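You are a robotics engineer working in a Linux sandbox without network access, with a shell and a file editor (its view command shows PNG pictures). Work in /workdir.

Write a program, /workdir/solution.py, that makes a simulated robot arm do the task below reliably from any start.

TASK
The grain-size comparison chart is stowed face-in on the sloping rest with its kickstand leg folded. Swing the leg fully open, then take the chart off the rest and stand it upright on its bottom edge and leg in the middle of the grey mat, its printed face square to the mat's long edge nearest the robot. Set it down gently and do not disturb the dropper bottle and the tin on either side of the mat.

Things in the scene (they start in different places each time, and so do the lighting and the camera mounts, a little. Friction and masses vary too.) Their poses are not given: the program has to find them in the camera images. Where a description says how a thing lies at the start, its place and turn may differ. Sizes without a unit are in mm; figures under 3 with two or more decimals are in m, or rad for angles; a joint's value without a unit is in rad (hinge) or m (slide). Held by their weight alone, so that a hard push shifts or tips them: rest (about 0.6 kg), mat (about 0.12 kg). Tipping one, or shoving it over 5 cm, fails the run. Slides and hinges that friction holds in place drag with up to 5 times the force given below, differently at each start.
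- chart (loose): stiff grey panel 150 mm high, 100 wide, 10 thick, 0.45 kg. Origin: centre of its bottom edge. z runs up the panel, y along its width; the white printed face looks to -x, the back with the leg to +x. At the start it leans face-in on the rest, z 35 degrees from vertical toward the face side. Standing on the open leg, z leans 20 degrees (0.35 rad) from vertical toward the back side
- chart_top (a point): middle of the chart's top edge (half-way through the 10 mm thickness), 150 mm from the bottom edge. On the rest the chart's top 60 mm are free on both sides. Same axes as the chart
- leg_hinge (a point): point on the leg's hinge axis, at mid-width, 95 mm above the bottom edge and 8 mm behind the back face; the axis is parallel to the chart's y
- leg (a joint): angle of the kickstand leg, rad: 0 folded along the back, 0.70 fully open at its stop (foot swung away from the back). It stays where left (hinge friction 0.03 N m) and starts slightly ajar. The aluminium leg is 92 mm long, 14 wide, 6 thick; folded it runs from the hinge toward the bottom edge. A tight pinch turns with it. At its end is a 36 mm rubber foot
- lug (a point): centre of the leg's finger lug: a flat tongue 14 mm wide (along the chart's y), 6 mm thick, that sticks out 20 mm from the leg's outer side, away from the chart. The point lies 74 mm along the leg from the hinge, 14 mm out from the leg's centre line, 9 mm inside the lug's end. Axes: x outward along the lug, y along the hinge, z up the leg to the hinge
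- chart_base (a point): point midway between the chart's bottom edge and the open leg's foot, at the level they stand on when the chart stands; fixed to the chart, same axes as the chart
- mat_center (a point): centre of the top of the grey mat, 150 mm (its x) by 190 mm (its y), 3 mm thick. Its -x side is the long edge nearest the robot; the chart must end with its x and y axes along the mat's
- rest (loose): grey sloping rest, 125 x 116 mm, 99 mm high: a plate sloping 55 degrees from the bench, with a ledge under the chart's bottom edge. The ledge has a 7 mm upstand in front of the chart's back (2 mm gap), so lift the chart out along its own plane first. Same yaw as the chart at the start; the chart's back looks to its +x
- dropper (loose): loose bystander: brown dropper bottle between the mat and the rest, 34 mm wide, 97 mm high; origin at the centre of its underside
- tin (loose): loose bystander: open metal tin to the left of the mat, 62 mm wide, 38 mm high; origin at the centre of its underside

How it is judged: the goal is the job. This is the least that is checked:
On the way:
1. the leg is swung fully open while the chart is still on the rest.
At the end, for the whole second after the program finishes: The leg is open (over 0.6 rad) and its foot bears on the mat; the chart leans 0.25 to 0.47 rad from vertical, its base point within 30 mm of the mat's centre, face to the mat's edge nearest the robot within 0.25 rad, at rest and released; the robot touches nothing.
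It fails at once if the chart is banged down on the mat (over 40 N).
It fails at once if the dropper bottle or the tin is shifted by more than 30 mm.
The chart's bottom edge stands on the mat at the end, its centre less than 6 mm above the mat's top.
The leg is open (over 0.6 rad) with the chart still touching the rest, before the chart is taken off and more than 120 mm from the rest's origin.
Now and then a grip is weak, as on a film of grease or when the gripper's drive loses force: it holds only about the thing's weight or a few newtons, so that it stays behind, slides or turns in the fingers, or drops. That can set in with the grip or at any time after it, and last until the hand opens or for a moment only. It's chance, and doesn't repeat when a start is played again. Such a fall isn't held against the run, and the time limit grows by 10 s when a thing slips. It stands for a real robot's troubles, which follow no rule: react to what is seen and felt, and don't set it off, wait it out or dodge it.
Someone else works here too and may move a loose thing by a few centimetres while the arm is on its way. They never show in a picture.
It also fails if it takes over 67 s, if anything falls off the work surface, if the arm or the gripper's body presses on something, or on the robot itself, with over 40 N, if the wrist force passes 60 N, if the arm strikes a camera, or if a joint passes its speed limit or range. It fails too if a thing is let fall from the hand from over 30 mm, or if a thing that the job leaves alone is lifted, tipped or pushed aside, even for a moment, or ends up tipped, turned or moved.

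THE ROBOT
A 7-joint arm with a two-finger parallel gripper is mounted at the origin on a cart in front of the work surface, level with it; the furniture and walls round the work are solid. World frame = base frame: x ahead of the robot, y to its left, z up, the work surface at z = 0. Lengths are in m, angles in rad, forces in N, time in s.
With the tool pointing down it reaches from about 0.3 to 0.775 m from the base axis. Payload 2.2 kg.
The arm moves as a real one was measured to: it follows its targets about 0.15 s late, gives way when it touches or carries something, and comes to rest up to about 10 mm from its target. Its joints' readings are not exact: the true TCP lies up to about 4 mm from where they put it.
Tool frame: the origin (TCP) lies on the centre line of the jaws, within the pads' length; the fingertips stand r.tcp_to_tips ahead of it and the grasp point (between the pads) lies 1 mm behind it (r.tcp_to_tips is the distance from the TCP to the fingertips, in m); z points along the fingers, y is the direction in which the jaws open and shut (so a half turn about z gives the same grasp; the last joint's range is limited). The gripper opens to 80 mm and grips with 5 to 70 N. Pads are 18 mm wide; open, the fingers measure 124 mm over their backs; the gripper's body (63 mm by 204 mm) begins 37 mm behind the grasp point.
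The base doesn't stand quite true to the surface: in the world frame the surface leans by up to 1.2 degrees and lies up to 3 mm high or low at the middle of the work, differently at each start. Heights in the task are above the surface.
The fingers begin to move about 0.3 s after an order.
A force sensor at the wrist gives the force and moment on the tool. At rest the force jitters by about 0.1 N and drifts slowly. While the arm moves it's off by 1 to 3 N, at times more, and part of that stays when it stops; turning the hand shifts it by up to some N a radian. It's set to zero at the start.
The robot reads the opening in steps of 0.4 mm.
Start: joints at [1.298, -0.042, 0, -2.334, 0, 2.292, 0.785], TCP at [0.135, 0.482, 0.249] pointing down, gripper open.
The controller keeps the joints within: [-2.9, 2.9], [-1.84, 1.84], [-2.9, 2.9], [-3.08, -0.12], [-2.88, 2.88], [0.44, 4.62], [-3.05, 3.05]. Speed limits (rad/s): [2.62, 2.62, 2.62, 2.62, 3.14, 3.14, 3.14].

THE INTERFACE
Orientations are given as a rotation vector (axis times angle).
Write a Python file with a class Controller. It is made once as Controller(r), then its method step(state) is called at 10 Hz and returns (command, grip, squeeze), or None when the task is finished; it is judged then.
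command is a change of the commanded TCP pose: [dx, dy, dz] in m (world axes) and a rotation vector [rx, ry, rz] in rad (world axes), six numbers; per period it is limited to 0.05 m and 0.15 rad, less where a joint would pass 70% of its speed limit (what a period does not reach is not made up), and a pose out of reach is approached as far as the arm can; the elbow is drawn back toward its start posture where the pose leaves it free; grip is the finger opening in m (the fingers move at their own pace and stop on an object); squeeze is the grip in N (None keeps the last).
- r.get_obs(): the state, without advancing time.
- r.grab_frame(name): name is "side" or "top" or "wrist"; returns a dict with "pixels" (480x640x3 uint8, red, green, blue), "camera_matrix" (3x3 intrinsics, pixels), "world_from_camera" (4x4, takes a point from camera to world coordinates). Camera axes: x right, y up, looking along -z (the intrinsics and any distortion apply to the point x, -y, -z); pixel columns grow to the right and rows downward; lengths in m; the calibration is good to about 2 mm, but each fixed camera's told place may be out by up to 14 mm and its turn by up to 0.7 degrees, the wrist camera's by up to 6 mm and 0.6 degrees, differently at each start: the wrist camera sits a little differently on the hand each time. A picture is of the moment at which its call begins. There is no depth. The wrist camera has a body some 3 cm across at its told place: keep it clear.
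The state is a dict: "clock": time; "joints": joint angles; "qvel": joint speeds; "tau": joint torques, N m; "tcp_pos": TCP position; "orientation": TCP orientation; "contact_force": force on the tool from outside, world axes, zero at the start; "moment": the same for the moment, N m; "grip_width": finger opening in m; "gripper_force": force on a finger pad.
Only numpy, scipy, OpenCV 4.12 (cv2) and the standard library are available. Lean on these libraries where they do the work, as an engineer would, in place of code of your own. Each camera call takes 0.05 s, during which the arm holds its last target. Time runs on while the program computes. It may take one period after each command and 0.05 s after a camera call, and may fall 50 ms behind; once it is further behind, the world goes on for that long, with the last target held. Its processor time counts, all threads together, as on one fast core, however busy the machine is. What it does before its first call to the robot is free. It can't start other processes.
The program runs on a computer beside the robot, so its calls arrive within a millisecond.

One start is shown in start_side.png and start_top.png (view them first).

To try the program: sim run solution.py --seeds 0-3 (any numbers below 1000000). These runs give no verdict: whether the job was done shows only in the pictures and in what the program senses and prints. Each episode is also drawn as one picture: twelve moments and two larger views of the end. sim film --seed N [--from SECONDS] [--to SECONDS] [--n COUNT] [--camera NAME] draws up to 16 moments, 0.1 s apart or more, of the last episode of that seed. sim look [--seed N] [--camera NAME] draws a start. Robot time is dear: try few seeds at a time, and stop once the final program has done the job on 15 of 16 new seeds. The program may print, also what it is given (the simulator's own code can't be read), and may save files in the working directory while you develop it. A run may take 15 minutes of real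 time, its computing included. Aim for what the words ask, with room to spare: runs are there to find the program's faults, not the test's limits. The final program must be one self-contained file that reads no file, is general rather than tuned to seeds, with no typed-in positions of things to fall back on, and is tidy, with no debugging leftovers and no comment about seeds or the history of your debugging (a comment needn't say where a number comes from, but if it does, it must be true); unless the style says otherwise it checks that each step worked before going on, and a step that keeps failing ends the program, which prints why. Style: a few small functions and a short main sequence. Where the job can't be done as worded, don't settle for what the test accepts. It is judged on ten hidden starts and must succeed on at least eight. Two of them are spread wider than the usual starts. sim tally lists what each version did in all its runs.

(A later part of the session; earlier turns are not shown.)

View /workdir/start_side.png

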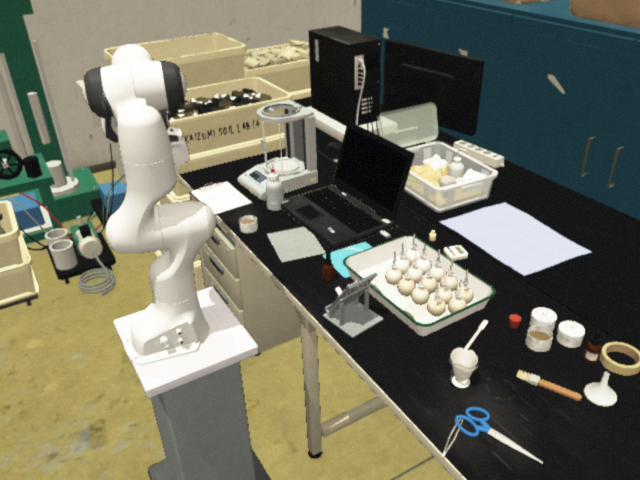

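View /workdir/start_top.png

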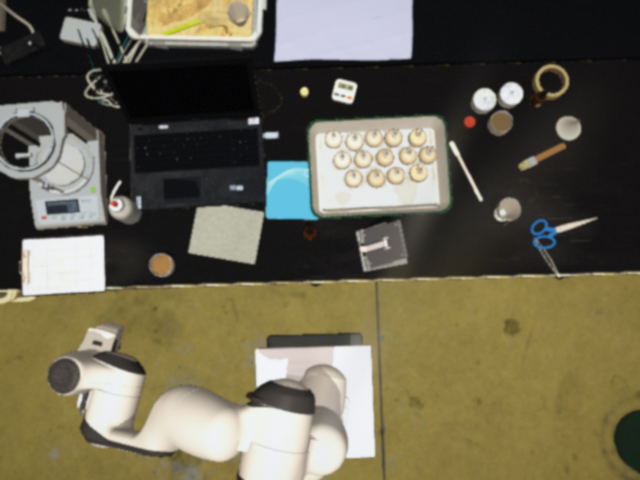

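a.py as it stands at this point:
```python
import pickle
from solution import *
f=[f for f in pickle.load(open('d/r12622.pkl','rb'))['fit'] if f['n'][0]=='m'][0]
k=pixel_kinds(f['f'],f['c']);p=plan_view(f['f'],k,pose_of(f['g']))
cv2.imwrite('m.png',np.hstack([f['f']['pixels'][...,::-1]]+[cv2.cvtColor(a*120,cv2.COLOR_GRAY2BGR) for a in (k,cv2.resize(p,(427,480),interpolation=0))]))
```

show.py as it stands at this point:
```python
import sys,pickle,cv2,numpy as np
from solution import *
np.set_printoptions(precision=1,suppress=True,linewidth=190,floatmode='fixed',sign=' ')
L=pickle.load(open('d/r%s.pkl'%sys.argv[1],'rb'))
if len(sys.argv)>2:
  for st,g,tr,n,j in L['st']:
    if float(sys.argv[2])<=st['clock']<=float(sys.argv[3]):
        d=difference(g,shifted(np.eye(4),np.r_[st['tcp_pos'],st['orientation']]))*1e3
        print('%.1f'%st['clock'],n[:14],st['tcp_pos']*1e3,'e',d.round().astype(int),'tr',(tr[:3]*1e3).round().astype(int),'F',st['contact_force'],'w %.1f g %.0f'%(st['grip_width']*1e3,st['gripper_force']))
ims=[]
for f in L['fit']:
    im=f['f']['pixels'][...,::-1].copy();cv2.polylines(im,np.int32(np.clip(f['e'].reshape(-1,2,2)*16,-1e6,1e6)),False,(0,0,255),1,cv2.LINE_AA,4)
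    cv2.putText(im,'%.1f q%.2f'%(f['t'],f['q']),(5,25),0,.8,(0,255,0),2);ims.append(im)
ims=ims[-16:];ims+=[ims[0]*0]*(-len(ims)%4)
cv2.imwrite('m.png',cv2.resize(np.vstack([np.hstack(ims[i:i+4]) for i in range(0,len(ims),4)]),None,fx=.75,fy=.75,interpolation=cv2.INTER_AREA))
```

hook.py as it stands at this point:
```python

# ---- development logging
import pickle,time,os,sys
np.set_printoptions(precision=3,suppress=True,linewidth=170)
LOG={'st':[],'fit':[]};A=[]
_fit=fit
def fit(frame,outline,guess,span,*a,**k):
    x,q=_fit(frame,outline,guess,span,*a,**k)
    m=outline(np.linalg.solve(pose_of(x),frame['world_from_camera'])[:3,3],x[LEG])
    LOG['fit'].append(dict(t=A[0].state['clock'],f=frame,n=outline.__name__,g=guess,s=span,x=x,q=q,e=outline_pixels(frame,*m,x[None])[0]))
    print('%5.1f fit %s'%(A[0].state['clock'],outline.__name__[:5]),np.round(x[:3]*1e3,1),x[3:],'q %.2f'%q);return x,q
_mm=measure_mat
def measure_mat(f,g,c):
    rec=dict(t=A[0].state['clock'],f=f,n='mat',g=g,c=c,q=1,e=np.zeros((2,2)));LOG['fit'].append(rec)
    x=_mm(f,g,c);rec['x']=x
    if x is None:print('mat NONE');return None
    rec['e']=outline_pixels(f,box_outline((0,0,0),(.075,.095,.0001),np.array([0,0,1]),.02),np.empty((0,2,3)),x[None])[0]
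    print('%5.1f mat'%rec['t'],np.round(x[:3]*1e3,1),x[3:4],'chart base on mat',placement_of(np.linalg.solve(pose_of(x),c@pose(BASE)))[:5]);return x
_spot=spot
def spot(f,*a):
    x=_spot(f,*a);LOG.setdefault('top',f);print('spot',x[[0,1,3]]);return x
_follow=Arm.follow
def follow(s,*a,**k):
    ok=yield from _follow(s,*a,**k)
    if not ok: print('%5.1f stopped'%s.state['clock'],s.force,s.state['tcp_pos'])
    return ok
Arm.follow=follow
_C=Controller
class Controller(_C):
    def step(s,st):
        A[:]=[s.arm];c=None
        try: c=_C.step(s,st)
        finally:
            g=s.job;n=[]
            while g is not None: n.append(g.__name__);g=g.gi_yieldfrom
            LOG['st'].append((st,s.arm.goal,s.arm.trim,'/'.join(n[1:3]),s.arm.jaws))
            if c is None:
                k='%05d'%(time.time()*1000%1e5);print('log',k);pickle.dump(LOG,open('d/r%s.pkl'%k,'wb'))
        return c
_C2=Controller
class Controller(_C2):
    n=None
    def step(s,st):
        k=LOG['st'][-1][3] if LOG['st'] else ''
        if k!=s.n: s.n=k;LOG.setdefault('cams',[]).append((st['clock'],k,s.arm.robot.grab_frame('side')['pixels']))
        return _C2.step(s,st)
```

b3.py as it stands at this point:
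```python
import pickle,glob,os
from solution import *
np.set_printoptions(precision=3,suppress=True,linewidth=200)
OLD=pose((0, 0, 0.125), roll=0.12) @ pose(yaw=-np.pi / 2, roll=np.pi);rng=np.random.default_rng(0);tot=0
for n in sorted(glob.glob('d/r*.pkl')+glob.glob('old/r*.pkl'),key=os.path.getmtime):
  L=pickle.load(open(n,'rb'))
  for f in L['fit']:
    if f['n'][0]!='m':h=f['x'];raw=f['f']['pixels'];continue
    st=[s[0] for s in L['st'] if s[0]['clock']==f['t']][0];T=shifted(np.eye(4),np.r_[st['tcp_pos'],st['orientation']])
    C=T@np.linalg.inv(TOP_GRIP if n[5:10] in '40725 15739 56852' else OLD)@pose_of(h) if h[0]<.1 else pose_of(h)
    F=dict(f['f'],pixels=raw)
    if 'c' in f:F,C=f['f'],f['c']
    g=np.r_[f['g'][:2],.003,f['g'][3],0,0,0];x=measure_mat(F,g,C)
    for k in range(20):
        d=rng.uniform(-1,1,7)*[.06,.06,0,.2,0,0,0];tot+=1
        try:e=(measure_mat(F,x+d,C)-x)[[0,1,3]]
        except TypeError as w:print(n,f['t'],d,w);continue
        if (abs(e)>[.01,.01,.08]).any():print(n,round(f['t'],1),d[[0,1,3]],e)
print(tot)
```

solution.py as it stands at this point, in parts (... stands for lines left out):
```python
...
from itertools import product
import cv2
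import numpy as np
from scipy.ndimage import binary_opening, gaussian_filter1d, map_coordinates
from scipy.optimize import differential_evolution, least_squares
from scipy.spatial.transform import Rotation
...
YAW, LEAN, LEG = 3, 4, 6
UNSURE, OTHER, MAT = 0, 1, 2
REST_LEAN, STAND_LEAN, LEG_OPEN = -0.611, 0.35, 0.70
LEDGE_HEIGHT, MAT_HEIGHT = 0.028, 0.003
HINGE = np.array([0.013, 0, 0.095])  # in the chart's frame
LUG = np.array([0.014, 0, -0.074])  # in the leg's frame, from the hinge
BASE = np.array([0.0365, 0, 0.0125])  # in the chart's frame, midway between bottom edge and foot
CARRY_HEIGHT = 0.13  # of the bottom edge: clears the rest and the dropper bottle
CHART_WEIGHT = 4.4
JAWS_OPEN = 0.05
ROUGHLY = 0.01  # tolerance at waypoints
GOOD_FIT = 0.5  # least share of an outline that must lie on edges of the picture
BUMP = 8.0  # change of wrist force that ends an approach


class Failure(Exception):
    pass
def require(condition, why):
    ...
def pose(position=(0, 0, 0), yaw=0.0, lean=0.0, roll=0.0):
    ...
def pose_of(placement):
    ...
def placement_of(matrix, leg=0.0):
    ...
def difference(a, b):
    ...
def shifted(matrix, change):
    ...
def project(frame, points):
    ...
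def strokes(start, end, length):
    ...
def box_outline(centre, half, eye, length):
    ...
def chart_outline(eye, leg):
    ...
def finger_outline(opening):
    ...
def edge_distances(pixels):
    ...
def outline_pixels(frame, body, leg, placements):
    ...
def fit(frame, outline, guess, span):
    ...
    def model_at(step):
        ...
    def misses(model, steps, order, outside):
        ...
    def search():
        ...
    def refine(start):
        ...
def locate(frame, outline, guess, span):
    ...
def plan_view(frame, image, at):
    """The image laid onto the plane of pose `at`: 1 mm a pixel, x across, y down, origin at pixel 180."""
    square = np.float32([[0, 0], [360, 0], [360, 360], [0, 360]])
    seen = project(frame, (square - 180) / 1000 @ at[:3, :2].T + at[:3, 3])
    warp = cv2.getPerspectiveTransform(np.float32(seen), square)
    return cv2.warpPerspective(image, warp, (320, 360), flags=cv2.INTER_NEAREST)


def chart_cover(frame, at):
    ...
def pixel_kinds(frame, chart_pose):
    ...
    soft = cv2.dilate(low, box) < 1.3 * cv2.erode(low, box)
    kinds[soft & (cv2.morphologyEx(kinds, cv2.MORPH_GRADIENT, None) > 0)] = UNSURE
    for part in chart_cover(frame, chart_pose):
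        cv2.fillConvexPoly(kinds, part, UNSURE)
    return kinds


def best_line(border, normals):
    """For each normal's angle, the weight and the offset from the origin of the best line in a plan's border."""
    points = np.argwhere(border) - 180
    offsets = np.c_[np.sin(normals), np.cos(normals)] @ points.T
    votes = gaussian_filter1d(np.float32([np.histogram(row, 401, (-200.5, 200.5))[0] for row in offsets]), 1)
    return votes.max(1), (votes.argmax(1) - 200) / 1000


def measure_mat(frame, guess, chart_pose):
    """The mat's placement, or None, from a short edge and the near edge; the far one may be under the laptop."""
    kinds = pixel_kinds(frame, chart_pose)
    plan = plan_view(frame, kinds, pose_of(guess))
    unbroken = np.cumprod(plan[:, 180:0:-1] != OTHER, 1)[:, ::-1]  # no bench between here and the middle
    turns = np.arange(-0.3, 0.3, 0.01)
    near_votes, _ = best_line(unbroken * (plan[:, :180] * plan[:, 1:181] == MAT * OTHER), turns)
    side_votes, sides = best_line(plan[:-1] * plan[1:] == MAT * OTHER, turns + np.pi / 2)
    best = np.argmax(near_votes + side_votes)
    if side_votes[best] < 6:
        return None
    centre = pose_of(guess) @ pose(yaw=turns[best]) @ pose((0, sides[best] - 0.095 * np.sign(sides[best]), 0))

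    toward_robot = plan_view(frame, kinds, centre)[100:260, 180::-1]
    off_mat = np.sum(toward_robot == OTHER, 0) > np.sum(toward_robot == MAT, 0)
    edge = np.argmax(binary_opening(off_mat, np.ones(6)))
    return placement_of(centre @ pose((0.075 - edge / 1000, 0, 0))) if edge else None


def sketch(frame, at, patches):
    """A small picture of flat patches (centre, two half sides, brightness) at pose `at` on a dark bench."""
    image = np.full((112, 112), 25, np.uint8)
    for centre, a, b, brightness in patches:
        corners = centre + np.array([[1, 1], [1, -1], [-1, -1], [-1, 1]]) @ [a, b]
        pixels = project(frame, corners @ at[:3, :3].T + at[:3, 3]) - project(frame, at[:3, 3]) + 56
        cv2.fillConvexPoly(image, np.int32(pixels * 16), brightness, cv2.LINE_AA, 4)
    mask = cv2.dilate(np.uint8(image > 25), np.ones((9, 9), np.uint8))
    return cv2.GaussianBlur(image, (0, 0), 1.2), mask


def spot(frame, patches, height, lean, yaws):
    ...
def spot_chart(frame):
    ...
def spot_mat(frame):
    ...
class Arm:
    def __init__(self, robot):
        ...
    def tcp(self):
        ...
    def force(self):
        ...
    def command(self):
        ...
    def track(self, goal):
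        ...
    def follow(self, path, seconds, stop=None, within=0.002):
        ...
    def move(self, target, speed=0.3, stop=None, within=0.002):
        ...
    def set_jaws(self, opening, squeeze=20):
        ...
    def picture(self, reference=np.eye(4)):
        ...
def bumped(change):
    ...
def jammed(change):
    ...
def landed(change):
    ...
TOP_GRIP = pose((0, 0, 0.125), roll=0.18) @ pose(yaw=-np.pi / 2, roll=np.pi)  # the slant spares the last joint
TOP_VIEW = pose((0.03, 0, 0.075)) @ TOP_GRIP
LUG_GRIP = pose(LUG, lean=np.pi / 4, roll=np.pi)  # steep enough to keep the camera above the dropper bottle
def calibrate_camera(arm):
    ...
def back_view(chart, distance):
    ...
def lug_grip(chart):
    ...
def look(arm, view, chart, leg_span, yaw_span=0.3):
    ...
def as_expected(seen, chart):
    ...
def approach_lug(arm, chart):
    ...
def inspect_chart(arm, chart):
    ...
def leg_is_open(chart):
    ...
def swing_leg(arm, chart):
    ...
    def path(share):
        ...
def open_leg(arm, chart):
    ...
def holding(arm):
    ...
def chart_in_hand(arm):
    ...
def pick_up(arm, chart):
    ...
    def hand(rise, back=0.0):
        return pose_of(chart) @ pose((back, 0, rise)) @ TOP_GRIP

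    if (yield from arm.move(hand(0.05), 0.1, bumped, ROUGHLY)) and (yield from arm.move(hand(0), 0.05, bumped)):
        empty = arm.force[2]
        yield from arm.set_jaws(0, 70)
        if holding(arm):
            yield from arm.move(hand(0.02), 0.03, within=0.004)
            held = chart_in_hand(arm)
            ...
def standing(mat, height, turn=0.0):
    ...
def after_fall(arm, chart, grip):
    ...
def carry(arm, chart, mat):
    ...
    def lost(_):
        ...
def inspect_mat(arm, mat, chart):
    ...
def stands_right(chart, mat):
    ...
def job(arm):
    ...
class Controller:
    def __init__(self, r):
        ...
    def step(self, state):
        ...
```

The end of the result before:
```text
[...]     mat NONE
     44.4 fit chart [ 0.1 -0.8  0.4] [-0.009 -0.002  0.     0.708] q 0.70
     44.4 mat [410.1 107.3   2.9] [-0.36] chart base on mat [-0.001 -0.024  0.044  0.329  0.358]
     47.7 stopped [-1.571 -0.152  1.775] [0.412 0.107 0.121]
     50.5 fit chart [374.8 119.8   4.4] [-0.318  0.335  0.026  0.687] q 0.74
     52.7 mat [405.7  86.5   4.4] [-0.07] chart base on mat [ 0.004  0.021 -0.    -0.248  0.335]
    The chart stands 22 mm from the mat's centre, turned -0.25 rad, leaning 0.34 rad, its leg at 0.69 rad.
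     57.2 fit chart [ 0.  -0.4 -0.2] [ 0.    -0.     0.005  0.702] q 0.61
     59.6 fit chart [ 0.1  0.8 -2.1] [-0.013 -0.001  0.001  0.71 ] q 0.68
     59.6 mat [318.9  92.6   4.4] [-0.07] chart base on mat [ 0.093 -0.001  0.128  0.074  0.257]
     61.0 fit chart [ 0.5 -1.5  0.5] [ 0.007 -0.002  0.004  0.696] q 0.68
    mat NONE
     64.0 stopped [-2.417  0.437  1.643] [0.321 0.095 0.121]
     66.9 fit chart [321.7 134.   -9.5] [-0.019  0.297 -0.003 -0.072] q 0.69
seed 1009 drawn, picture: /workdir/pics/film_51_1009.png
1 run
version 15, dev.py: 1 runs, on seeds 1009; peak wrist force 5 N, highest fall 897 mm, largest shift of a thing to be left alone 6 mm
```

```bash
cd /workdir; ls -t d | head -3; python3 - <<'E'
h=open('hook.py').read()
h=h.replace("_spot=spot","_sr=stands_right\ndef stands_right(*a):\n    if not _sr(*a) and STOP: raise Failure('dev stop')\n    return _sr(*a)\nSTOP=True\n_spot=spot")
open('hook.py','w').write(h)
E
./go 1009 | grep -e mat -e log; sim tally | tail -1; cat > a.py <<'E'
import pickle,glob,os
from solution import *
L=pickle.load(open(max(glob.glob('d/r*'),key=os.path.getmtime),'rb'));rows=[]
for f in [f for f in L['fit'] if f['n'][0]=='m']:
  k=pixel_kinds(f['f'],f['c']);p=plan_view(f['f'],k,pose_of(f['g']))
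  rows.append(np.hstack([f['f']['pixels'][...,::-1]]+[cv2.cvtColor(a*120,cv2.COLOR_GRAY2BGR) for a in (k,cv2.resize(p,(427,480),interpolation=0))]))
cv2.imwrite('m.png',np.vstack(rows))
ims=[]
for t,k,p in L['cams'][:24]:
  a=cv2.resize(p[210:360,260:460,::-1],None,fx=2,fy=2,interpolation=cv2.INTER_CUBIC);cv2.putText(a,'%.1f %s'%(t,k),(3,15),0,.5,(0,0,255),1);ims.append(a)
ims+=[ims[0]*0]*(-len(ims)%5)
cv2.imwrite('m2.png',np.vstack([np.hstack(ims[i:i+5]) for i in range(0,len(ims),5)]))
E
python3 a.py
```

View /workdir/m.png

View /workdir/m2.png

```text
r12622.pkl
r64890.pkl
r56309.pkl
  peaks (forces smoothed over 0.04 s; joint_speed as a share of its limit): {'wrist_N': 5.48, 'joint_speed': 0.52}; upsets: ['mat was moved 32 mm at 26.2 s']
     27.0 mat [395.8  87.6   3. ] [-0.09] chart base on mat [ 0.034 -0.003  0.128  0.05   0.302]
     28.3 mat [401.6 104.7   3. ] [-0.38] chart base on mat [-0.004 -0.02   0.046  0.287  0.365]
     36.2 mat [405.1  88.3   3.3] [-0.09] chart base on mat [-0.006  0.018 -0.    -0.264  0.336]
    The chart stands 18 mm from the mat's centre, turned -0.26 rad, leaning 0.34 rad, its leg at 0.70 rad.
    log 66740
version 16, dev.py: 1 runs, on seeds 1009; peak wrist force 6 N, highest fall 1 mm, largest shift of a thing to be left alone 6 mm
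```

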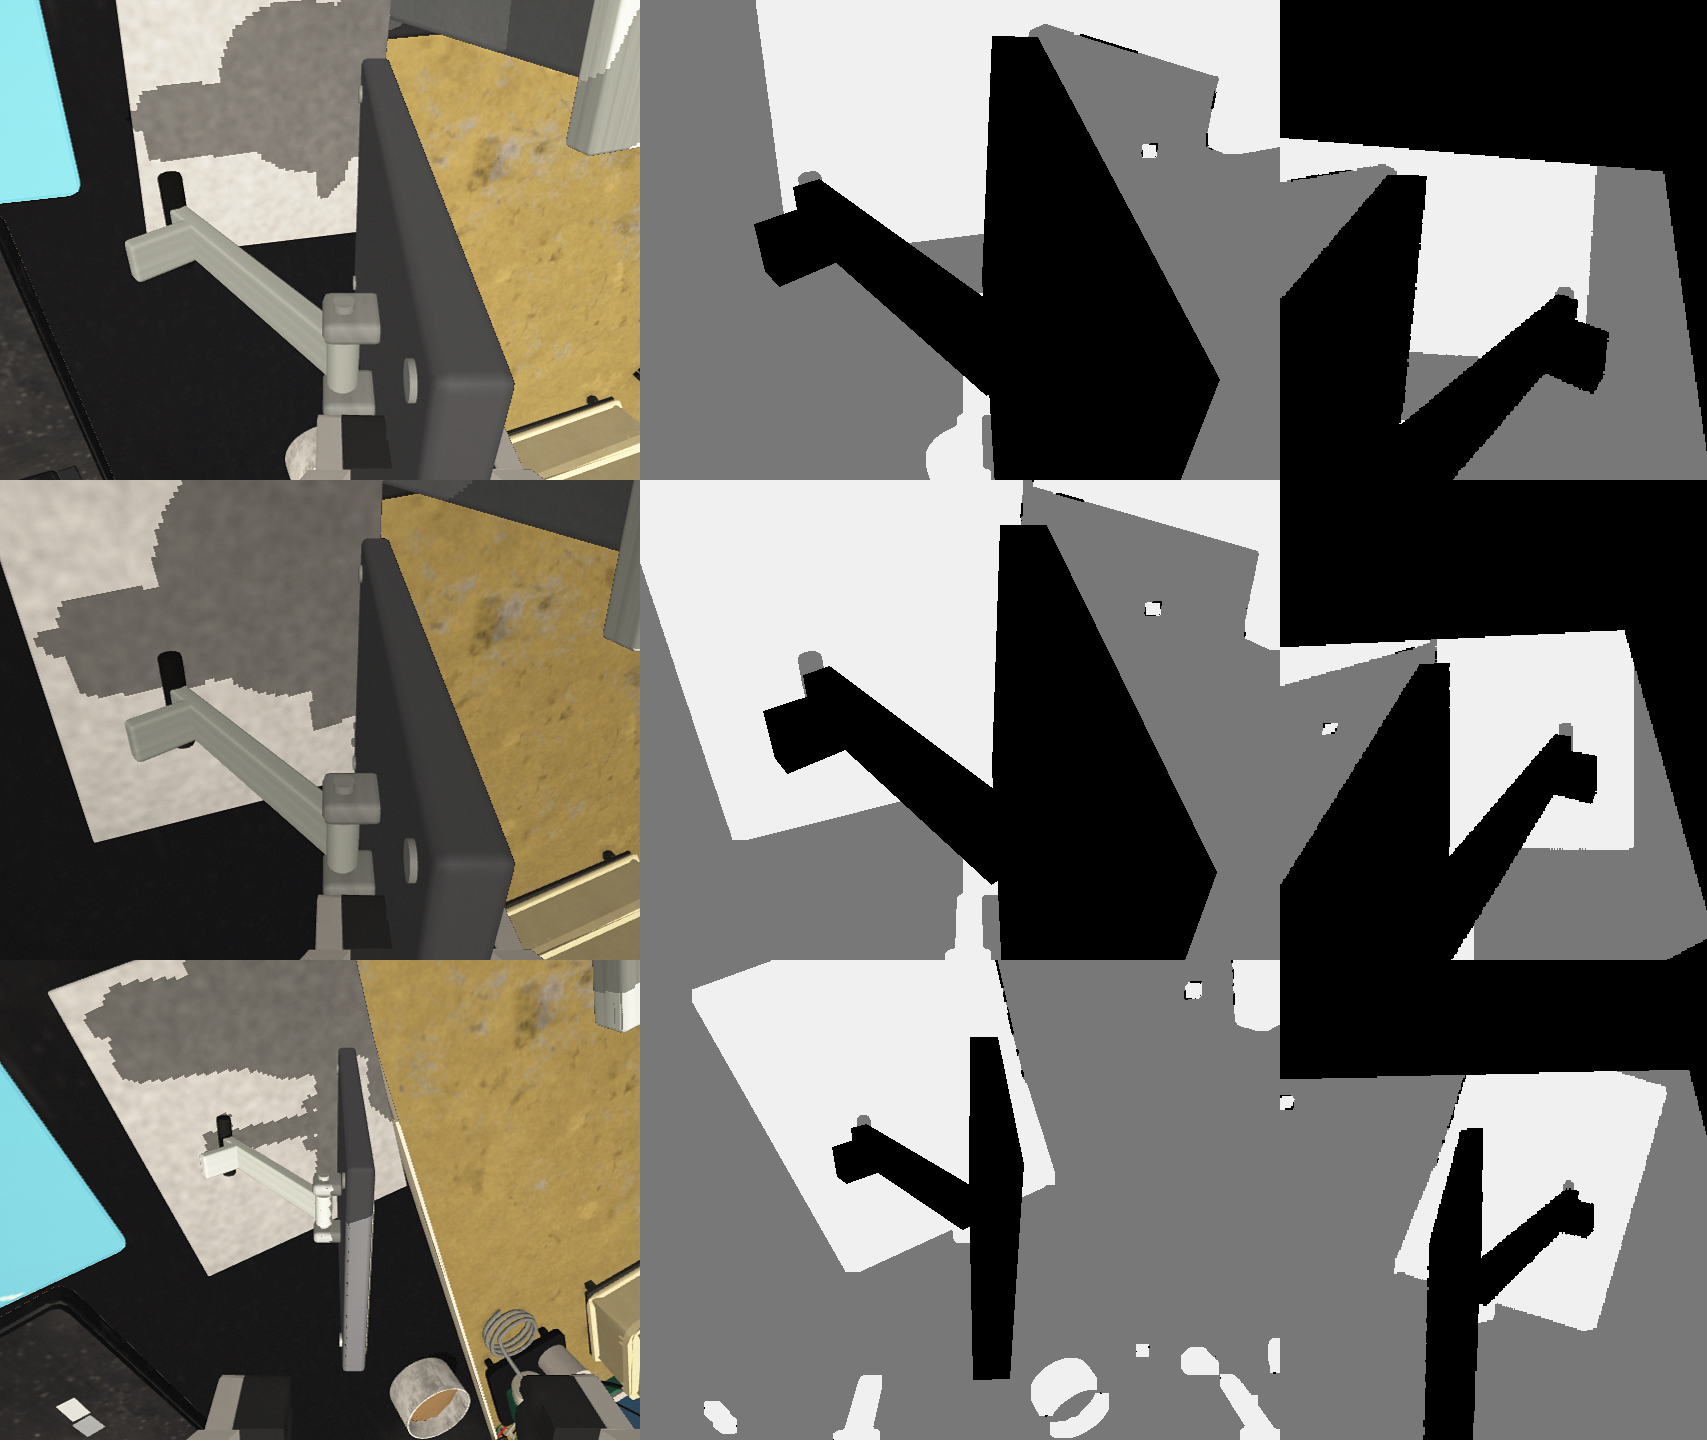

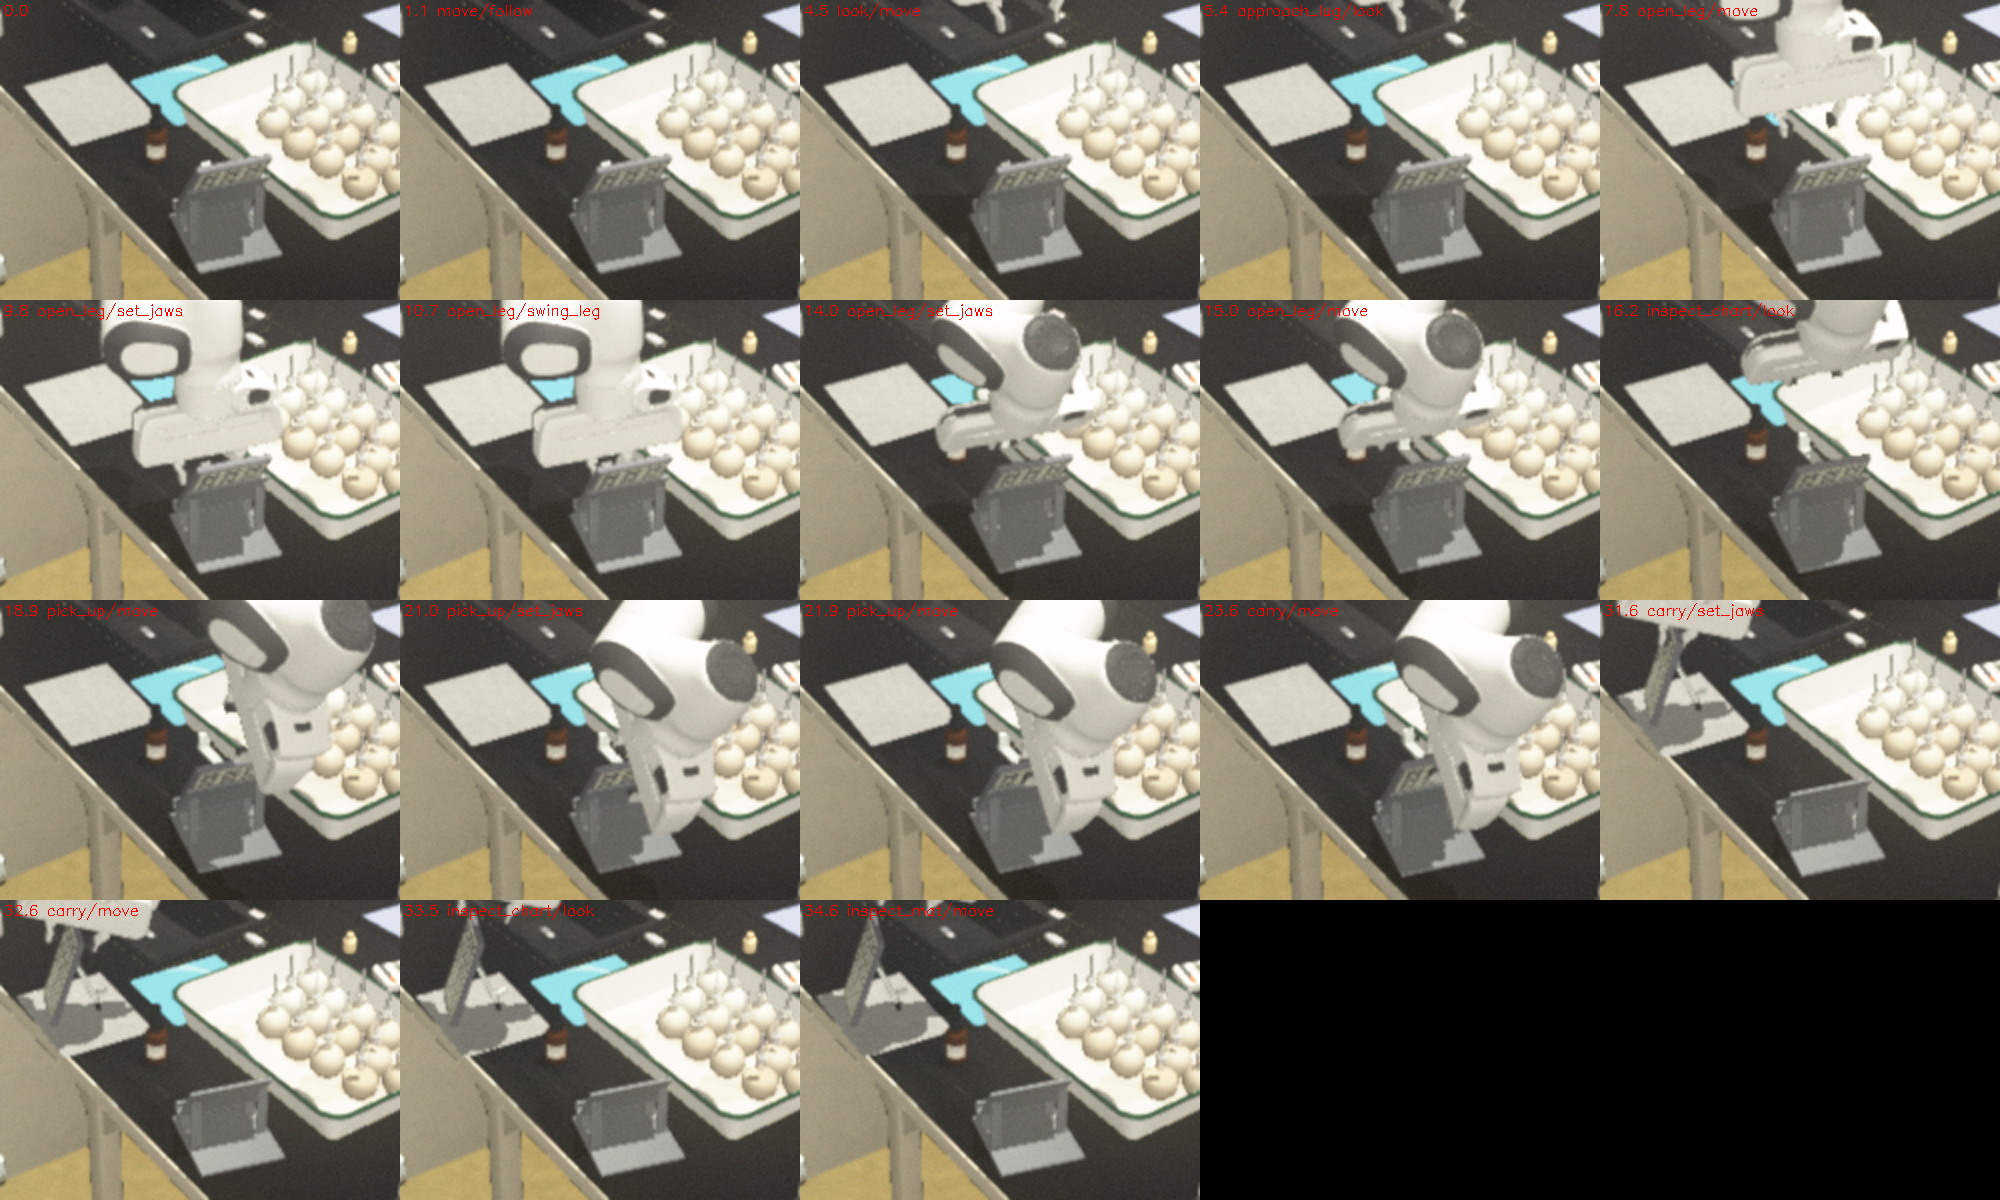

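```bash
cd /workdir; cat > shift.py <<'E'
import pickle,glob,os,cv2,numpy as np
L=pickle.load(open(max(glob.glob('d/r*'),key=os.path.getmtime),'rb'))
up=lambda p,b,m=0:cv2.resize(cv2.GaussianBlur(np.minimum(p.min(2),80),(0,0),.7)[b[1]-m:b[3]+m,b[0]-m:b[2]+m],None,fx=10,fy=10,interpolation=cv2.INTER_CUBIC)
for t,k,p in L['cams']:
    print('%.1f'%t,k.ljust(22),[(np.array(cv2.minMaxLoc(cv2.matchTemplate(up(p,b,5),up(L['cams'][0][2],b),cv2.TM_CCOEFF_NORMED))[3])-50)/10 for b in ((352,338,368,352),(392,328,408,344))])
E
python3 shift.py; python3 show.py 66740 22 25
```

```text
0.0                        [array([0., 0.]), array([0., 0.])]
1.1 move/follow            [array([0., 0.]), array([0., 0.])]
4.5 look/move              [array([0., 0.]), array([0., 0.])]
5.4 approach_lug/look      [array([0., 0.]), array([0., 0.])]
7.8 open_leg/move          [array([0., 0.]), array([0.1, 0. ])]
9.8 open_leg/set_jaws      [array([0. , 0.1]), array([0.1, 0. ])]
10.7 open_leg/swing_leg     [array([0., 0.]), array([0.1, 0. ])]
14.0 open_leg/set_jaws      [array([-0.3, -0.3]), array([ 0. , -0.2])]
15.0 open_leg/move          [array([-0.3, -0.3]), array([ 0. , -0.2])]
16.2 inspect_chart/look     [array([-0.3, -0.3]), array([ 0. , -0.2])]
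18.9 pick_up/move           [array([-0.3, -0.3]), array([-0.1, -0.2])]
21.0 pick_up/set_jaws       [array([-0.3, -0.3]), array([ 0. , -0.2])]
21.9 pick_up/move           [array([-0.2, -0.3]), array([ 0. , -0.3])]
23.6 carry/move             [array([1.2, 1.4]), array([1.5, 1.5])]
31.6 carry/set_jaws         [array([1.1, 1.4]), array([1.6, 1.5])]
32.6 carry/move             [array([1.1, 1.4]), array([1.6, 1.4])]
33.5 inspect_chart/look     [array([1.1, 1.4]), array([1.6, 1.5])]
34.6 inspect_mat/move       [array([1.1, 1.4]), array([1.6, 1.4])]
22.1 pick_up/move [ 405.3 -305.8  126.3] e [ 0 -3  4  4  4 -9] tr [ 2 -4 -3] F [ 0.1  0.3 -1.0] w 9.4 g 70
22.2 pick_up/move [ 405.2 -305.8  126.3] e [-1 -5  7  4  4 -8] tr [ 2 -4 -3] F [-0.5  1.8 -2.1] w 9.4 g 70
22.3 pick_up/move [ 405.1 -306.1  126.4] e [-1 -7 10  3  4 -8] tr [ 2 -4 -3] F [ 0.3  2.6 -2.5] w 9.4 g 70
22.4 pick_up/move [ 404.6 -306.9  126.6] e [-1 -8 12  3  5 -6] tr [ 2 -5 -2] F [-0.2  2.0 -3.5] w 9.4 g 70
22.5 pick_up/move [ 404.3 -309.4  127.4] e [-1 -6 13  5  7 -2] tr [ 2 -5  0] F [-1.3  1.7 -4.0] w 9.4 g 70
22.6 pick_up/move [ 404.7 -313.1  129.1] e [-2 -3 12  9 11  3] tr [ 2 -5  1] F [-0.8  1.9 -3.3] w 9.4 g 70
22.7 pick_up/move [ 405.6 -316.8  131.1] e [-3  0 10 14 15  7] tr [ 1 -5  3] F [-0.5  0.7 -3.8] w 9.4 g 70
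22.8 pick_up/move [ 406.3 -318.6  133.0] e [-3  2  8 14 18  8] tr [ 1 -4  5] F [-0.6  1.2 -3.7] w 9.4 g 70
22.9 pick_up/move [ 406.5 -319.6  134.4] e [-4  3  7 13 19  8] tr [ 0 -4  6] F [-0.2  0.4 -4.2] w 9.4 g 70
23.0 pick_up/move [ 406.5 -320.0  135.6] e [-3  4  6 11 19  8] tr [-1 -3  7] F [-0.9 -0.1 -4.2] w 9.4 g 70
23.1 pick_up/move [ 406.1 -319.8  136.8] e [-3  4  5  8 18  7] tr [-1 -2  8] F [-1.0 -0.1 -4.4] w 9.4 g 70
23.2 pick_up/move [ 405.5 -319.1  138.0] e [-2  3  3  5 16  4] tr [-2 -2  9] F [-1.2  0.1 -4.7] w 9.4 g 70
23.3 carry/move [ 405.0 -318.3  139.2] e [-2  3  4 -7 16  2] tr [-2 -1  9] F [-0.8 -0.0 -4.4] w 9.4 g 70
23.6 carry/move [ 404.3 -317.3  140.6] e [  0   6   7 -34  18  -1] tr [-3 -1 10] F [-0.7  0.1 -4.3] w 9.4 g 70
23.7 carry/move [ 404.8 -316.9  141.7] e [  1  11  14 -73  26  -1] tr [-3 -1 10] F [-1.1  0.2 -4.7] w 9.4 g 70
23.8 carry/move [ 406.2 -316.1  144.7] e [   2   18   21 -121   36   -2] tr [-3  0 10] F [-1.4 -1.6 -5.2] w 9.4 g 70
23.9 carry/move [ 408.1 -312.5  151.4] e [   2   23   27 -172   43   -3] tr [-3  0 10] F [-0.1 -0.5 -4.9] w 9.4 g 70
24.0 carry/move [ 410.0 -305.0  162.3] e [   3   25   29 -218   42   -7] tr [-3  0 10] F [-1.0 -0.0 -7.5] w 9.4 g 70
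24.1 carry/move [ 413.3 -295.2  175.8] e [   2   25   29 -244   39  -11] tr [-3  0 10] F [-1.5  0.7 -5.3] w 9.4 g 70
24.2 carry/move [ 417.1 -284.0  190.3] e [   1   24   28 -251   35  -14] tr [-3  0 10] F [ 0.2 -1.3 -4.6] w 9.4 g 70
24.3 carry/move [ 420.0 -272.2  204.9] e [   0   21   26 -245   29  -16] tr [-3  0 10] F [ 0.1  1.7 -3.6] w 9.4 g 70
24.4 carry/move [ 421.8 -260.9  219.0] e [   1   17   22 -226   21  -17] tr [-3  0 10] F [-2.0  0.6 -3.6] w 9.4 g 70
24.5 carry/move [ 422.9 -250.7  232.0] e [   1   12   16 -198   11  -17] tr [-3  0 10] F [ 0.4  0.6 -4.5] w 9.4 g 70
24.6 carry/move [ 423.6 -242.0  243.2] e [   1    7   10 -160    1  -17] tr [-4 -1  8] F [-1.2  0.4 -3.6] w 9.4 g 70
24.7 carry/move [ 423.9 -235.3  252.0] e [   1    2    3 -116  -11  -16] tr [-4 -3  7] F [-1.0  1.5 -3.1] w 9.4 g 70
24.8 carry/move [ 423.8 -231.7  257.3] e [  1  -2  -2 -72 -19 -13] tr [-4 -4  6] F [-0.8  1.2 -3.3] w 9.4 g 70
24.9 carry/move [ 423.2 -231.0  258.5] e [  2   0  -3 -42 -19 -19] tr [-3 -4  5] F [-0.5  1.0 -3.2] w 9.4 g 70
```

```bash
cd /workdir; python3 - <<'E'
s=open('solution.py').read()
def rep(a,b):
    global s
    assert s.count(a)==1,a
    s=s.replace(a,b)
rep('''    side_votes, sides = best_line(plan[:-1] * plan[1:] == MAT * OTHER, turns + np.pi / 2)
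''','''    plan[:, :130] = UNSURE  # beyond the bench's edge, the grey cart passes for mat
    side_votes, sides = best_line(plan[:-1] * plan[1:] == MAT * OTHER, turns + np.pi / 2)
''')
i=s.index("    toward_robot = ");j=s.index("def sketch")
s=s[:i]+'''    strip = plan_view(frame, kinds, centre)[100:260]
    off_mat = np.r_[True, binary_opening(np.sum(strip == OTHER, 0) > np.sum(strip == MAT, 0), np.ones(6))[1:], True]
    near, far = -np.argmax(off_mat[180::-1]) / 1000, np.argmax(off_mat[180:]) / 1000
    shift = near + 0.075
    if far - near > 0.16:  # wider than the mat, so one of the two edges is false
        shift = min(shift, far - 0.075, key=abs)
    return placement_of(centre @ pose((shift, 0, 0))) if far - near > 0.09 and abs(shift) < 0.07 else None


'''+s[j:]
rep('''            yield from arm.move(hand(0.02), 0.03, within=0.004)
''','''            arm.trim[2] += SAG
            yield from arm.move(hand(0.02, 0.003), 0.03, within=0.004)
''')
rep("JAWS_OPEN = 0.05\n","SAG = 0.009  # how far the arm gives way as it takes up the chart's weight\nJAWS_OPEN = 0.05\n")
open('solution.py','w').write(s)
E
python3 b3.py | cut -c1-100 | tail -22; python3 -c "
import pickle
from solution import *
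for f in pickle.load(open('d/r66740.pkl','rb'))['fit']:
  if 'c' in f:print(measure_mat(f['f'],f['g'],f['c'])[:4].round(3))"
for s in 1009 16; do echo "# $s" >> hook.py; ./go $s | grep -e mat -e log -e Done -e seed -e slip; sim tally | tail -1; [ $s = 1009 ] && python3 shift.py | tail -13; done
```

```text
d/r66740.pkl 27.0 [ 0.046 -0.037  0.143] [ 0.011 -0.     0.033]
d/r66740.pkl 27.0 [ 0.03  -0.035 -0.056] [ 0.01  -0.     0.044]
d/r66740.pkl 27.0 [ 0.035 -0.06   0.172] [ 0.01  -0.001  0.012]
d/r66740.pkl 27.0 [ 0.037 -0.03   0.137] [ 0.01  -0.001 -0.003]
d/r66740.pkl 36.2 [-0.004 -0.055 -0.052] [-0.    -0.004  0.088]
d/r66740.pkl 36.2 [-0.028  0.055  0.143] [ 0.    -0.002  0.083]
d/r66740.pkl 36.2 [-0.057  0.019  0.193] [-0.    -0.003  0.083]
d/r66740.pkl 36.2 [ 0.055 -0.046 -0.153] [ 0.001 -0.005  0.097]
d/r66740.pkl 36.2 [0.05  0.006 0.108] [ 0.001 -0.004  0.108]
d/r66740.pkl 36.2 [-0.054 -0.019 -0.062] [ 0.    -0.004  0.098]
d/r66740.pkl 36.2 [-0.005  0.039  0.164] [ 0.    -0.004  0.094]
d/r66740.pkl 36.2 [-0.011 -0.027  0.165] [ 0.    -0.004  0.095]
d/r66740.pkl 36.2 [ 0.042  0.017 -0.015] [ 0.    -0.004  0.095]
d/r66740.pkl 36.2 [ 0.017  0.034 -0.051] [ 0.    -0.004  0.089]
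d/r66740.pkl 36.2 [ 0.041  0.047 -0.083] [-0.    -0.003  0.087]
d/r66740.pkl 36.2 [-0.009 -0.003  0.013] [ 0.    -0.003  0.093]
d/r66740.pkl 36.2 [0.009 0.041 0.008] [-0.    -0.004  0.088]
d/r66740.pkl 36.2 [ 0.049  0.035 -0.196] [ 0.001 -0.003  0.094]
d/r66740.pkl 36.2 [0.049 0.007 0.01 ] [-0.001 -0.003  0.08 ]
d/r66740.pkl 36.2 [-0.014  0.032 -0.127] [ 0.    -0.003  0.093]
d/r66740.pkl 36.2 [-0.034 -0.014 -0.089] [-0.    -0.003  0.081]
1760
[ 0.396  0.088  0.003 -0.09 ]
[ 0.406  0.087  0.003 -0.07 ]
[ 0.405  0.088  0.003 -0.09 ]
seed 1009: ran (36.65 s, 2.9 s of it while the program computed)
  peaks (forces smoothed over 0.04 s; joint_speed as a share of its limit): {'wrist_N': 6.36, 'joint_speed': 0.51}; upsets: ['mat was moved 32 mm at 25.4 s']
     26.2 mat [405.8  86.7   3. ] [-0.09] chart base on mat [ 0.024 -0.003  0.127  0.048  0.302]
     27.5 mat [405.8  86.7   3. ] [-0.07] chart base on mat [-0.005 -0.001  0.045 -0.022  0.364]
     35.3 mat [404.   88.9   2.5] [-0.08] chart base on mat [ 0.002 -0.001 -0.     0.03   0.332]
    The chart stands 2 mm from the mat's centre, turned 0.03 rad, leaning 0.33 rad, its leg at 0.70 rad.
    The chart stands 2 mm from the mat's centre, turned 0.03 rad, leaning 0.33 rad, its leg at 0.70 rad.
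    Done.
    log 64856
seed 1009 drawn, picture: /workdir/pics/film_53_1009.png
The program as it stands hasn't run.
9.6 open_leg/set_jaws      [array([0., 0.]), array([0.1, 0. ])]
10.5 open_leg/swing_leg     [array([-0.1,  0. ]), array([0.2, 0. ])]
13.7 open_leg/set_jaws      [array([-0.5, -0.3]), array([ 0. , -0.1])]
14.7 open_leg/move          [array([-0.4, -0.3]), array([ 0. , -0.1])]
15.8 inspect_chart/look     [array([-0.4, -0.3]), array([ 0. , -0.1])]
18.6 pick_up/move           [array([-0.4, -0.3]), array([ 0. , -0.1])]
20.6 pick_up/set_jaws       [array([-0.4, -0.3]), array([ 0. , -0.1])]
21.5 pick_up/move           [array([-0.3, -0.3]), array([ 0. , -0.1])]
22.7 carry/move             [array([ 0. , -0.1]), array([0.2, 0. ])]
30.6 carry/set_jaws         [array([-0.1, -0.1]), array([0.2, 0. ])]
31.7 carry/move             [array([-0.1, -0.1]), array([ 0.2, -0.1])]
32.5 inspect_chart/look     [array([-0.1, -0.1]), array([ 0.2, -0.1])]
33.8 inspect_mat/move       [array([-0.1, -0.1]), array([ 0.3, -0.1])]
seed 16: ran (36.73 s, 3.08 s of it while the program computed)
  peaks (forces smoothed over 0.04 s; joint_speed as a share of its limit): {'wrist_N': 7.59, 'joint_speed': 0.55}; upsets: ['mat was moved 20 mm at 25.9 s']
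     26.5 mat [487.4 224.4   3. ] [-0.09] chart base on mat [-0.024 -0.026  0.129  0.084  0.297]
     27.8 mat [488.3 223.3   3. ] [-0.09] chart base on mat [-0.007 -0.001  0.042 -0.004  0.353]
     35.4 mat [488.4 224.3   4. ] [-0.1] chart base on mat [-0.003 -0.001 -0.001  0.006  0.355]
    The chart stands 4 mm from the mat's centre, turned 0.01 rad, leaning 0.36 rad, its leg at 0.71 rad.
    The chart stands 4 mm from the mat's centre, turned 0.01 rad, leaning 0.36 rad, its leg at 0.71 rad.
    Done.
    log 23401
seed 16 drawn, picture: /workdir/pics/film_54_16.png
The program as it stands hasn't run.
```

```bash
cd /workdir; sim tally | tail -4; sed -i 's/x=measure_mat(F,g,C)$/x=measure_mat(F,g,C);x=measure_mat(F,g if x is None else x,C)/' b3.py; python3 b3.py > b3.txt; wc -l b3.txt; grep -c unsupp b3.txt; cut -c1-90 b3.txt | head -50
```

```text
version 16, dev.py: 1 runs, on seeds 1009; peak wrist force 6 N, highest fall 1 mm, largest shift of a thing to be left alone 6 mm
version 17, dev.py: 1 runs, on seeds 1009; peak wrist force 6 N, highest fall 1 mm, largest shift of a thing to be left alone 1 mm
version 18, dev.py: 1 runs, on seeds 16; peak wrist force 8 N, highest fall 0 mm, largest shift of a thing to be left alone 5 mm
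The program as it stands hasn't run.
171 b3.txt
151
old/r45077.pkl 28.025 [ 0.016 -0.028 -0.    -0.193  0.     0.     0.   ] unsupported opera
old/r45077.pkl 28.0 [ 0.022  0.018 -0.044] [-0.06   0.06  -0.024]
old/r45077.pkl 28.025 [ 0.04   0.034 -0.     0.151 -0.    -0.    -0.   ] unsupported opera
old/r45077.pkl 28.025 [ 0.015  0.051 -0.     0.182 -0.    -0.     0.   ] unsupported opera
old/r45077.pkl 28.025 [ 0.059  0.054 -0.     0.103 -0.     0.     0.   ] unsupported opera
old/r45077.pkl 28.025 [ 0.047  0.039 -0.    -0.107  0.     0.    -0.   ] unsupported opera
old/r45077.pkl 28.025 [ 0.047 -0.033 -0.    -0.085  0.     0.     0.   ] unsupported opera
old/r37850.pkl 27.8667 [ 0.045  0.012  0.    -0.125 -0.    -0.    -0.   ] unsupported oper
old/r37850.pkl 27.8667 [ 0.054 -0.056 -0.    -0.189  0.    -0.     0.   ] unsupported oper
old/r37850.pkl 27.8667 [ 0.042  0.018 -0.     0.102 -0.     0.    -0.   ] unsupported oper
old/r42285.pkl 42.5167 [ 0.03  -0.001  0.    -0.198  0.     0.    -0.   ] unsupported oper
old/r42285.pkl 42.5167 [ 0.043 -0.06   0.    -0.08   0.    -0.    -0.   ] unsupported oper
old/r42285.pkl 42.5167 [ 0.041  0.001 -0.    -0.02  -0.     0.     0.   ] unsupported oper
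old/r42285.pkl 42.5167 [ 0.056  0.017  0.    -0.082 -0.     0.    -0.   ] unsupported oper
old/r43927.pkl 37.425 [ 0.049 -0.058  0.    -0.161  0.     0.    -0.   ] unsupported opera
old/r43927.pkl 37.425 [ 0.045  0.019  0.    -0.187 -0.    -0.    -0.   ] unsupported opera
old/r43927.pkl 37.425 [ 0.055 -0.04  -0.    -0.078  0.    -0.     0.   ] unsupported opera
old/r36821.pkl 25.5583 [ 0.039  0.025 -0.     0.011 -0.     0.    -0.   ] unsupported oper
old/r36821.pkl 25.5583 [ 0.051 -0.049 -0.     0.163 -0.     0.    -0.   ] unsupported oper
old/r51571.pkl 26.4583 [ 0.052  0.036 -0.     0.112  0.    -0.    -0.   ] unsupported oper
old/r51571.pkl 26.4583 [ 0.046  0.027  0.    -0.058 -0.     0.     0.   ] unsupported oper
old/r51571.pkl 26.4583 [ 0.043 -0.045 -0.    -0.11  -0.    -0.    -0.   ] unsupported oper
old/r68256.pkl 26.25 [ 0.024 -0.007  0.     0.171  0.    -0.    -0.   ] unsupported operan
old/r68256.pkl 26.25 [ 0.049  0.053  0.    -0.195 -0.    -0.    -0.   ] unsupported operan
old/r68256.pkl 26.25 [ 0.06  -0.038  0.    -0.044  0.     0.    -0.   ] unsupported operan
old/r68256.pkl 26.25 [-0.059  0.059  0.    -0.102 -0.     0.     0.   ] unsupported operan
old/r68256.pkl 26.25 [ 0.002 -0.045 -0.     0.028  0.    -0.    -0.   ] unsupported operan
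old/r68256.pkl 26.25 [ 0.056  0.017  0.     0.108  0.    -0.    -0.   ] unsupported operan
old/r68256.pkl 26.25 [ 0.057 -0.052  0.     0.195 -0.     0.     0.   ] unsupported operan
old/r68256.pkl 26.25 [ 0.054  0.041  0.     0.108  0.    -0.    -0.   ] unsupported operan
old/r68256.pkl 26.25 [ 0.043  0.029  0.     0.137  0.     0.    -0.   ] unsupported operan
old/r81684.pkl 27.2833 [ 0.007 -0.029 -0.    -0.19  -0.    -0.    -0.   ] unsupported oper
old/r81684.pkl 27.3 [0.039 0.028 0.086] [-0.006  0.051  0.006]
old/r81684.pkl 27.3 [ 0.011  0.06  -0.168] [-0.006  0.052  0.002]
old/r81684.pkl 27.3 [ 0.025  0.001 -0.146] [-0.005  0.052  0.004]
old/r81684.pkl 27.3 [ 0.026  0.037 -0.004] [-0.006  0.052  0.006]
old/r81684.pkl 27.3 [0.056 0.052 0.125] [-0.006  0.05   0.015]
old/r81684.pkl 27.3 [-0.004  0.053 -0.163] [-0.006  0.051  0.007]
old/r40725.pkl 35.4833 [ 0.012  0.037  0.    -0.175 -0.    -0.    -0.   ] unsupported oper
old/r40725.pkl 35.4833 [ 0.007  0.025  0.    -0.067  0.     0.    -0.   ] unsupported oper
old/r40725.pkl 35.4833 [0.05  0.056 0.    0.054 0.    0.    0.   ] unsupported operand typ
old/r40725.pkl 35.4833 [ 0.047  0.024 -0.    -0.105  0.     0.     0.   ] unsupported oper
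old/r40725.pkl 35.4833 [ 0.043 -0.06  -0.     0.074 -0.     0.    -0.   ] unsupported oper
old/r40725.pkl 35.4833 [ 0.05   0.027  0.    -0.199 -0.     0.     0.   ] unsupported oper
old/r40725.pkl 35.4833 [ 0.056  0.034 -0.    -0.057  0.     0.    -0.   ] unsupported oper
old/r40725.pkl 35.4833 [ 0.057  0.055 -0.     0.175 -0.     0.     0.   ] unsupported oper
old/r40725.pkl 35.4833 [ 0.028 -0.042 -0.    -0.061 -0.    -0.    -0.   ] unsupported oper
old/r40725.pkl 35.4833 [ 0.013  0.036  0.    -0.166  0.     0.    -0.   ] unsupported oper
old/r40725.pkl 35.4833 [ 0.054  0.007 -0.    -0.099  0.     0.     0.   ] unsupported oper
old/r40725.pkl 50.025 [ 0.058 -0.043 -0.    -0.149 -0.    -0.    -0.   ] unsupported opera
```

```bash
cd /workdir; python3 - <<'E'
s=open('solution.py').read()
i=s.index("def best_line");j=s.index("    strip = plan_view")
s=s[:i]+'''def edge_votes(plan, turns):
    """For each turn, the weight and distance of the straight edge met first going down from the plan's middle."""
    unbroken = np.cumprod(plan[180:-1] != OTHER, 0)
    points = np.argwhere(unbroken * (plan[180:-1] == MAT) * (plan[181:] == OTHER)) - (0, 180)
    distances = np.c_[np.cos(turns), -np.sin(turns)] @ points.T
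    votes = gaussian_filter1d(np.float32([np.histogram(row, 180, (0, 180))[0] for row in distances]), 1)
    return votes.max(1), (votes.argmax(1) + 1) / 1000


def measure_mat(frame, guess, chart_pose):
    """The mat's placement, or None, by its left and near edges; the far one may lie under the laptop."""
    kinds = pixel_kinds(frame, chart_pose)
    plan, turns = plan_view(frame, kinds, pose_of(guess)), np.arange(-0.3, 0.3, 0.01)
    left_votes, left = edge_votes(plan, turns)
    near_votes, _ = edge_votes(np.rot90(plan), turns)
    best = np.argmax(left_votes + near_votes)
    if left_votes[best] < 6:
        return None
    centre = pose_of(guess) @ pose(yaw=turns[best]) @ pose((0, left[best] - 0.095, 0))

'''+s[j:]
s=s.replace("(320, 360)","(361, 361)")
open('solution.py','w').write(s)
E
python3 b3.py > b3.txt; wc -l b3.txt; grep -c unsupp b3.txt; grep unsupp b3.txt | awk '{print $1,$2}' | uniq -c; grep -v unsupp b3.txt | head -40
```

```text
26 b3.txt
13
      1 old/r45077.pkl 28.025
      2 old/r68256.pkl 26.25
      2 old/r15739.pkl 25.675
      1 old/r15739.pkl 39.0333
      1 old/r15739.pkl 45.7083
      2 old/r26746.pkl 25.8667
      1 d/r12622.pkl 26.15
      3 d/r66740.pkl 27.0167
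d/r66740.pkl 27.0 [-0.014 -0.055 -0.072] [-0.012  0.    -0.022]
d/r66740.pkl 27.0 [-0.04   0.018  0.126] [-0.012 -0.    -0.044]
d/r66740.pkl 27.0 [-0.029 -0.017  0.074] [-0.011  0.    -0.026]
d/r66740.pkl 27.0 [-0.038  0.034  0.031] [-0.011  0.    -0.029]
d/r66740.pkl 27.0 [-0.021  0.036  0.048] [-0.012  0.    -0.022]
d/r66740.pkl 27.0 [ 0.004  0.052 -0.021] [-0.01  -0.    -0.031]
d/r66740.pkl 27.0 [-0.038 -0.018  0.152] [-0.013  0.    -0.028]
d/r64856.pkl 26.2 [-0.054  0.009  0.056] [-0.012  0.    -0.024]
d/r64856.pkl 26.2 [-0.055  0.023 -0.002] [-0.013 -0.    -0.042]
d/r64856.pkl 26.2 [-0.05   0.003  0.134] [-0.014  0.    -0.026]
d/r64856.pkl 26.2 [-0.055 -0.018 -0.02 ] [-0.013  0.    -0.01 ]
d/r64856.pkl 26.2 [-0.052  0.048  0.124] [-0.014  0.    -0.016]
1880
```

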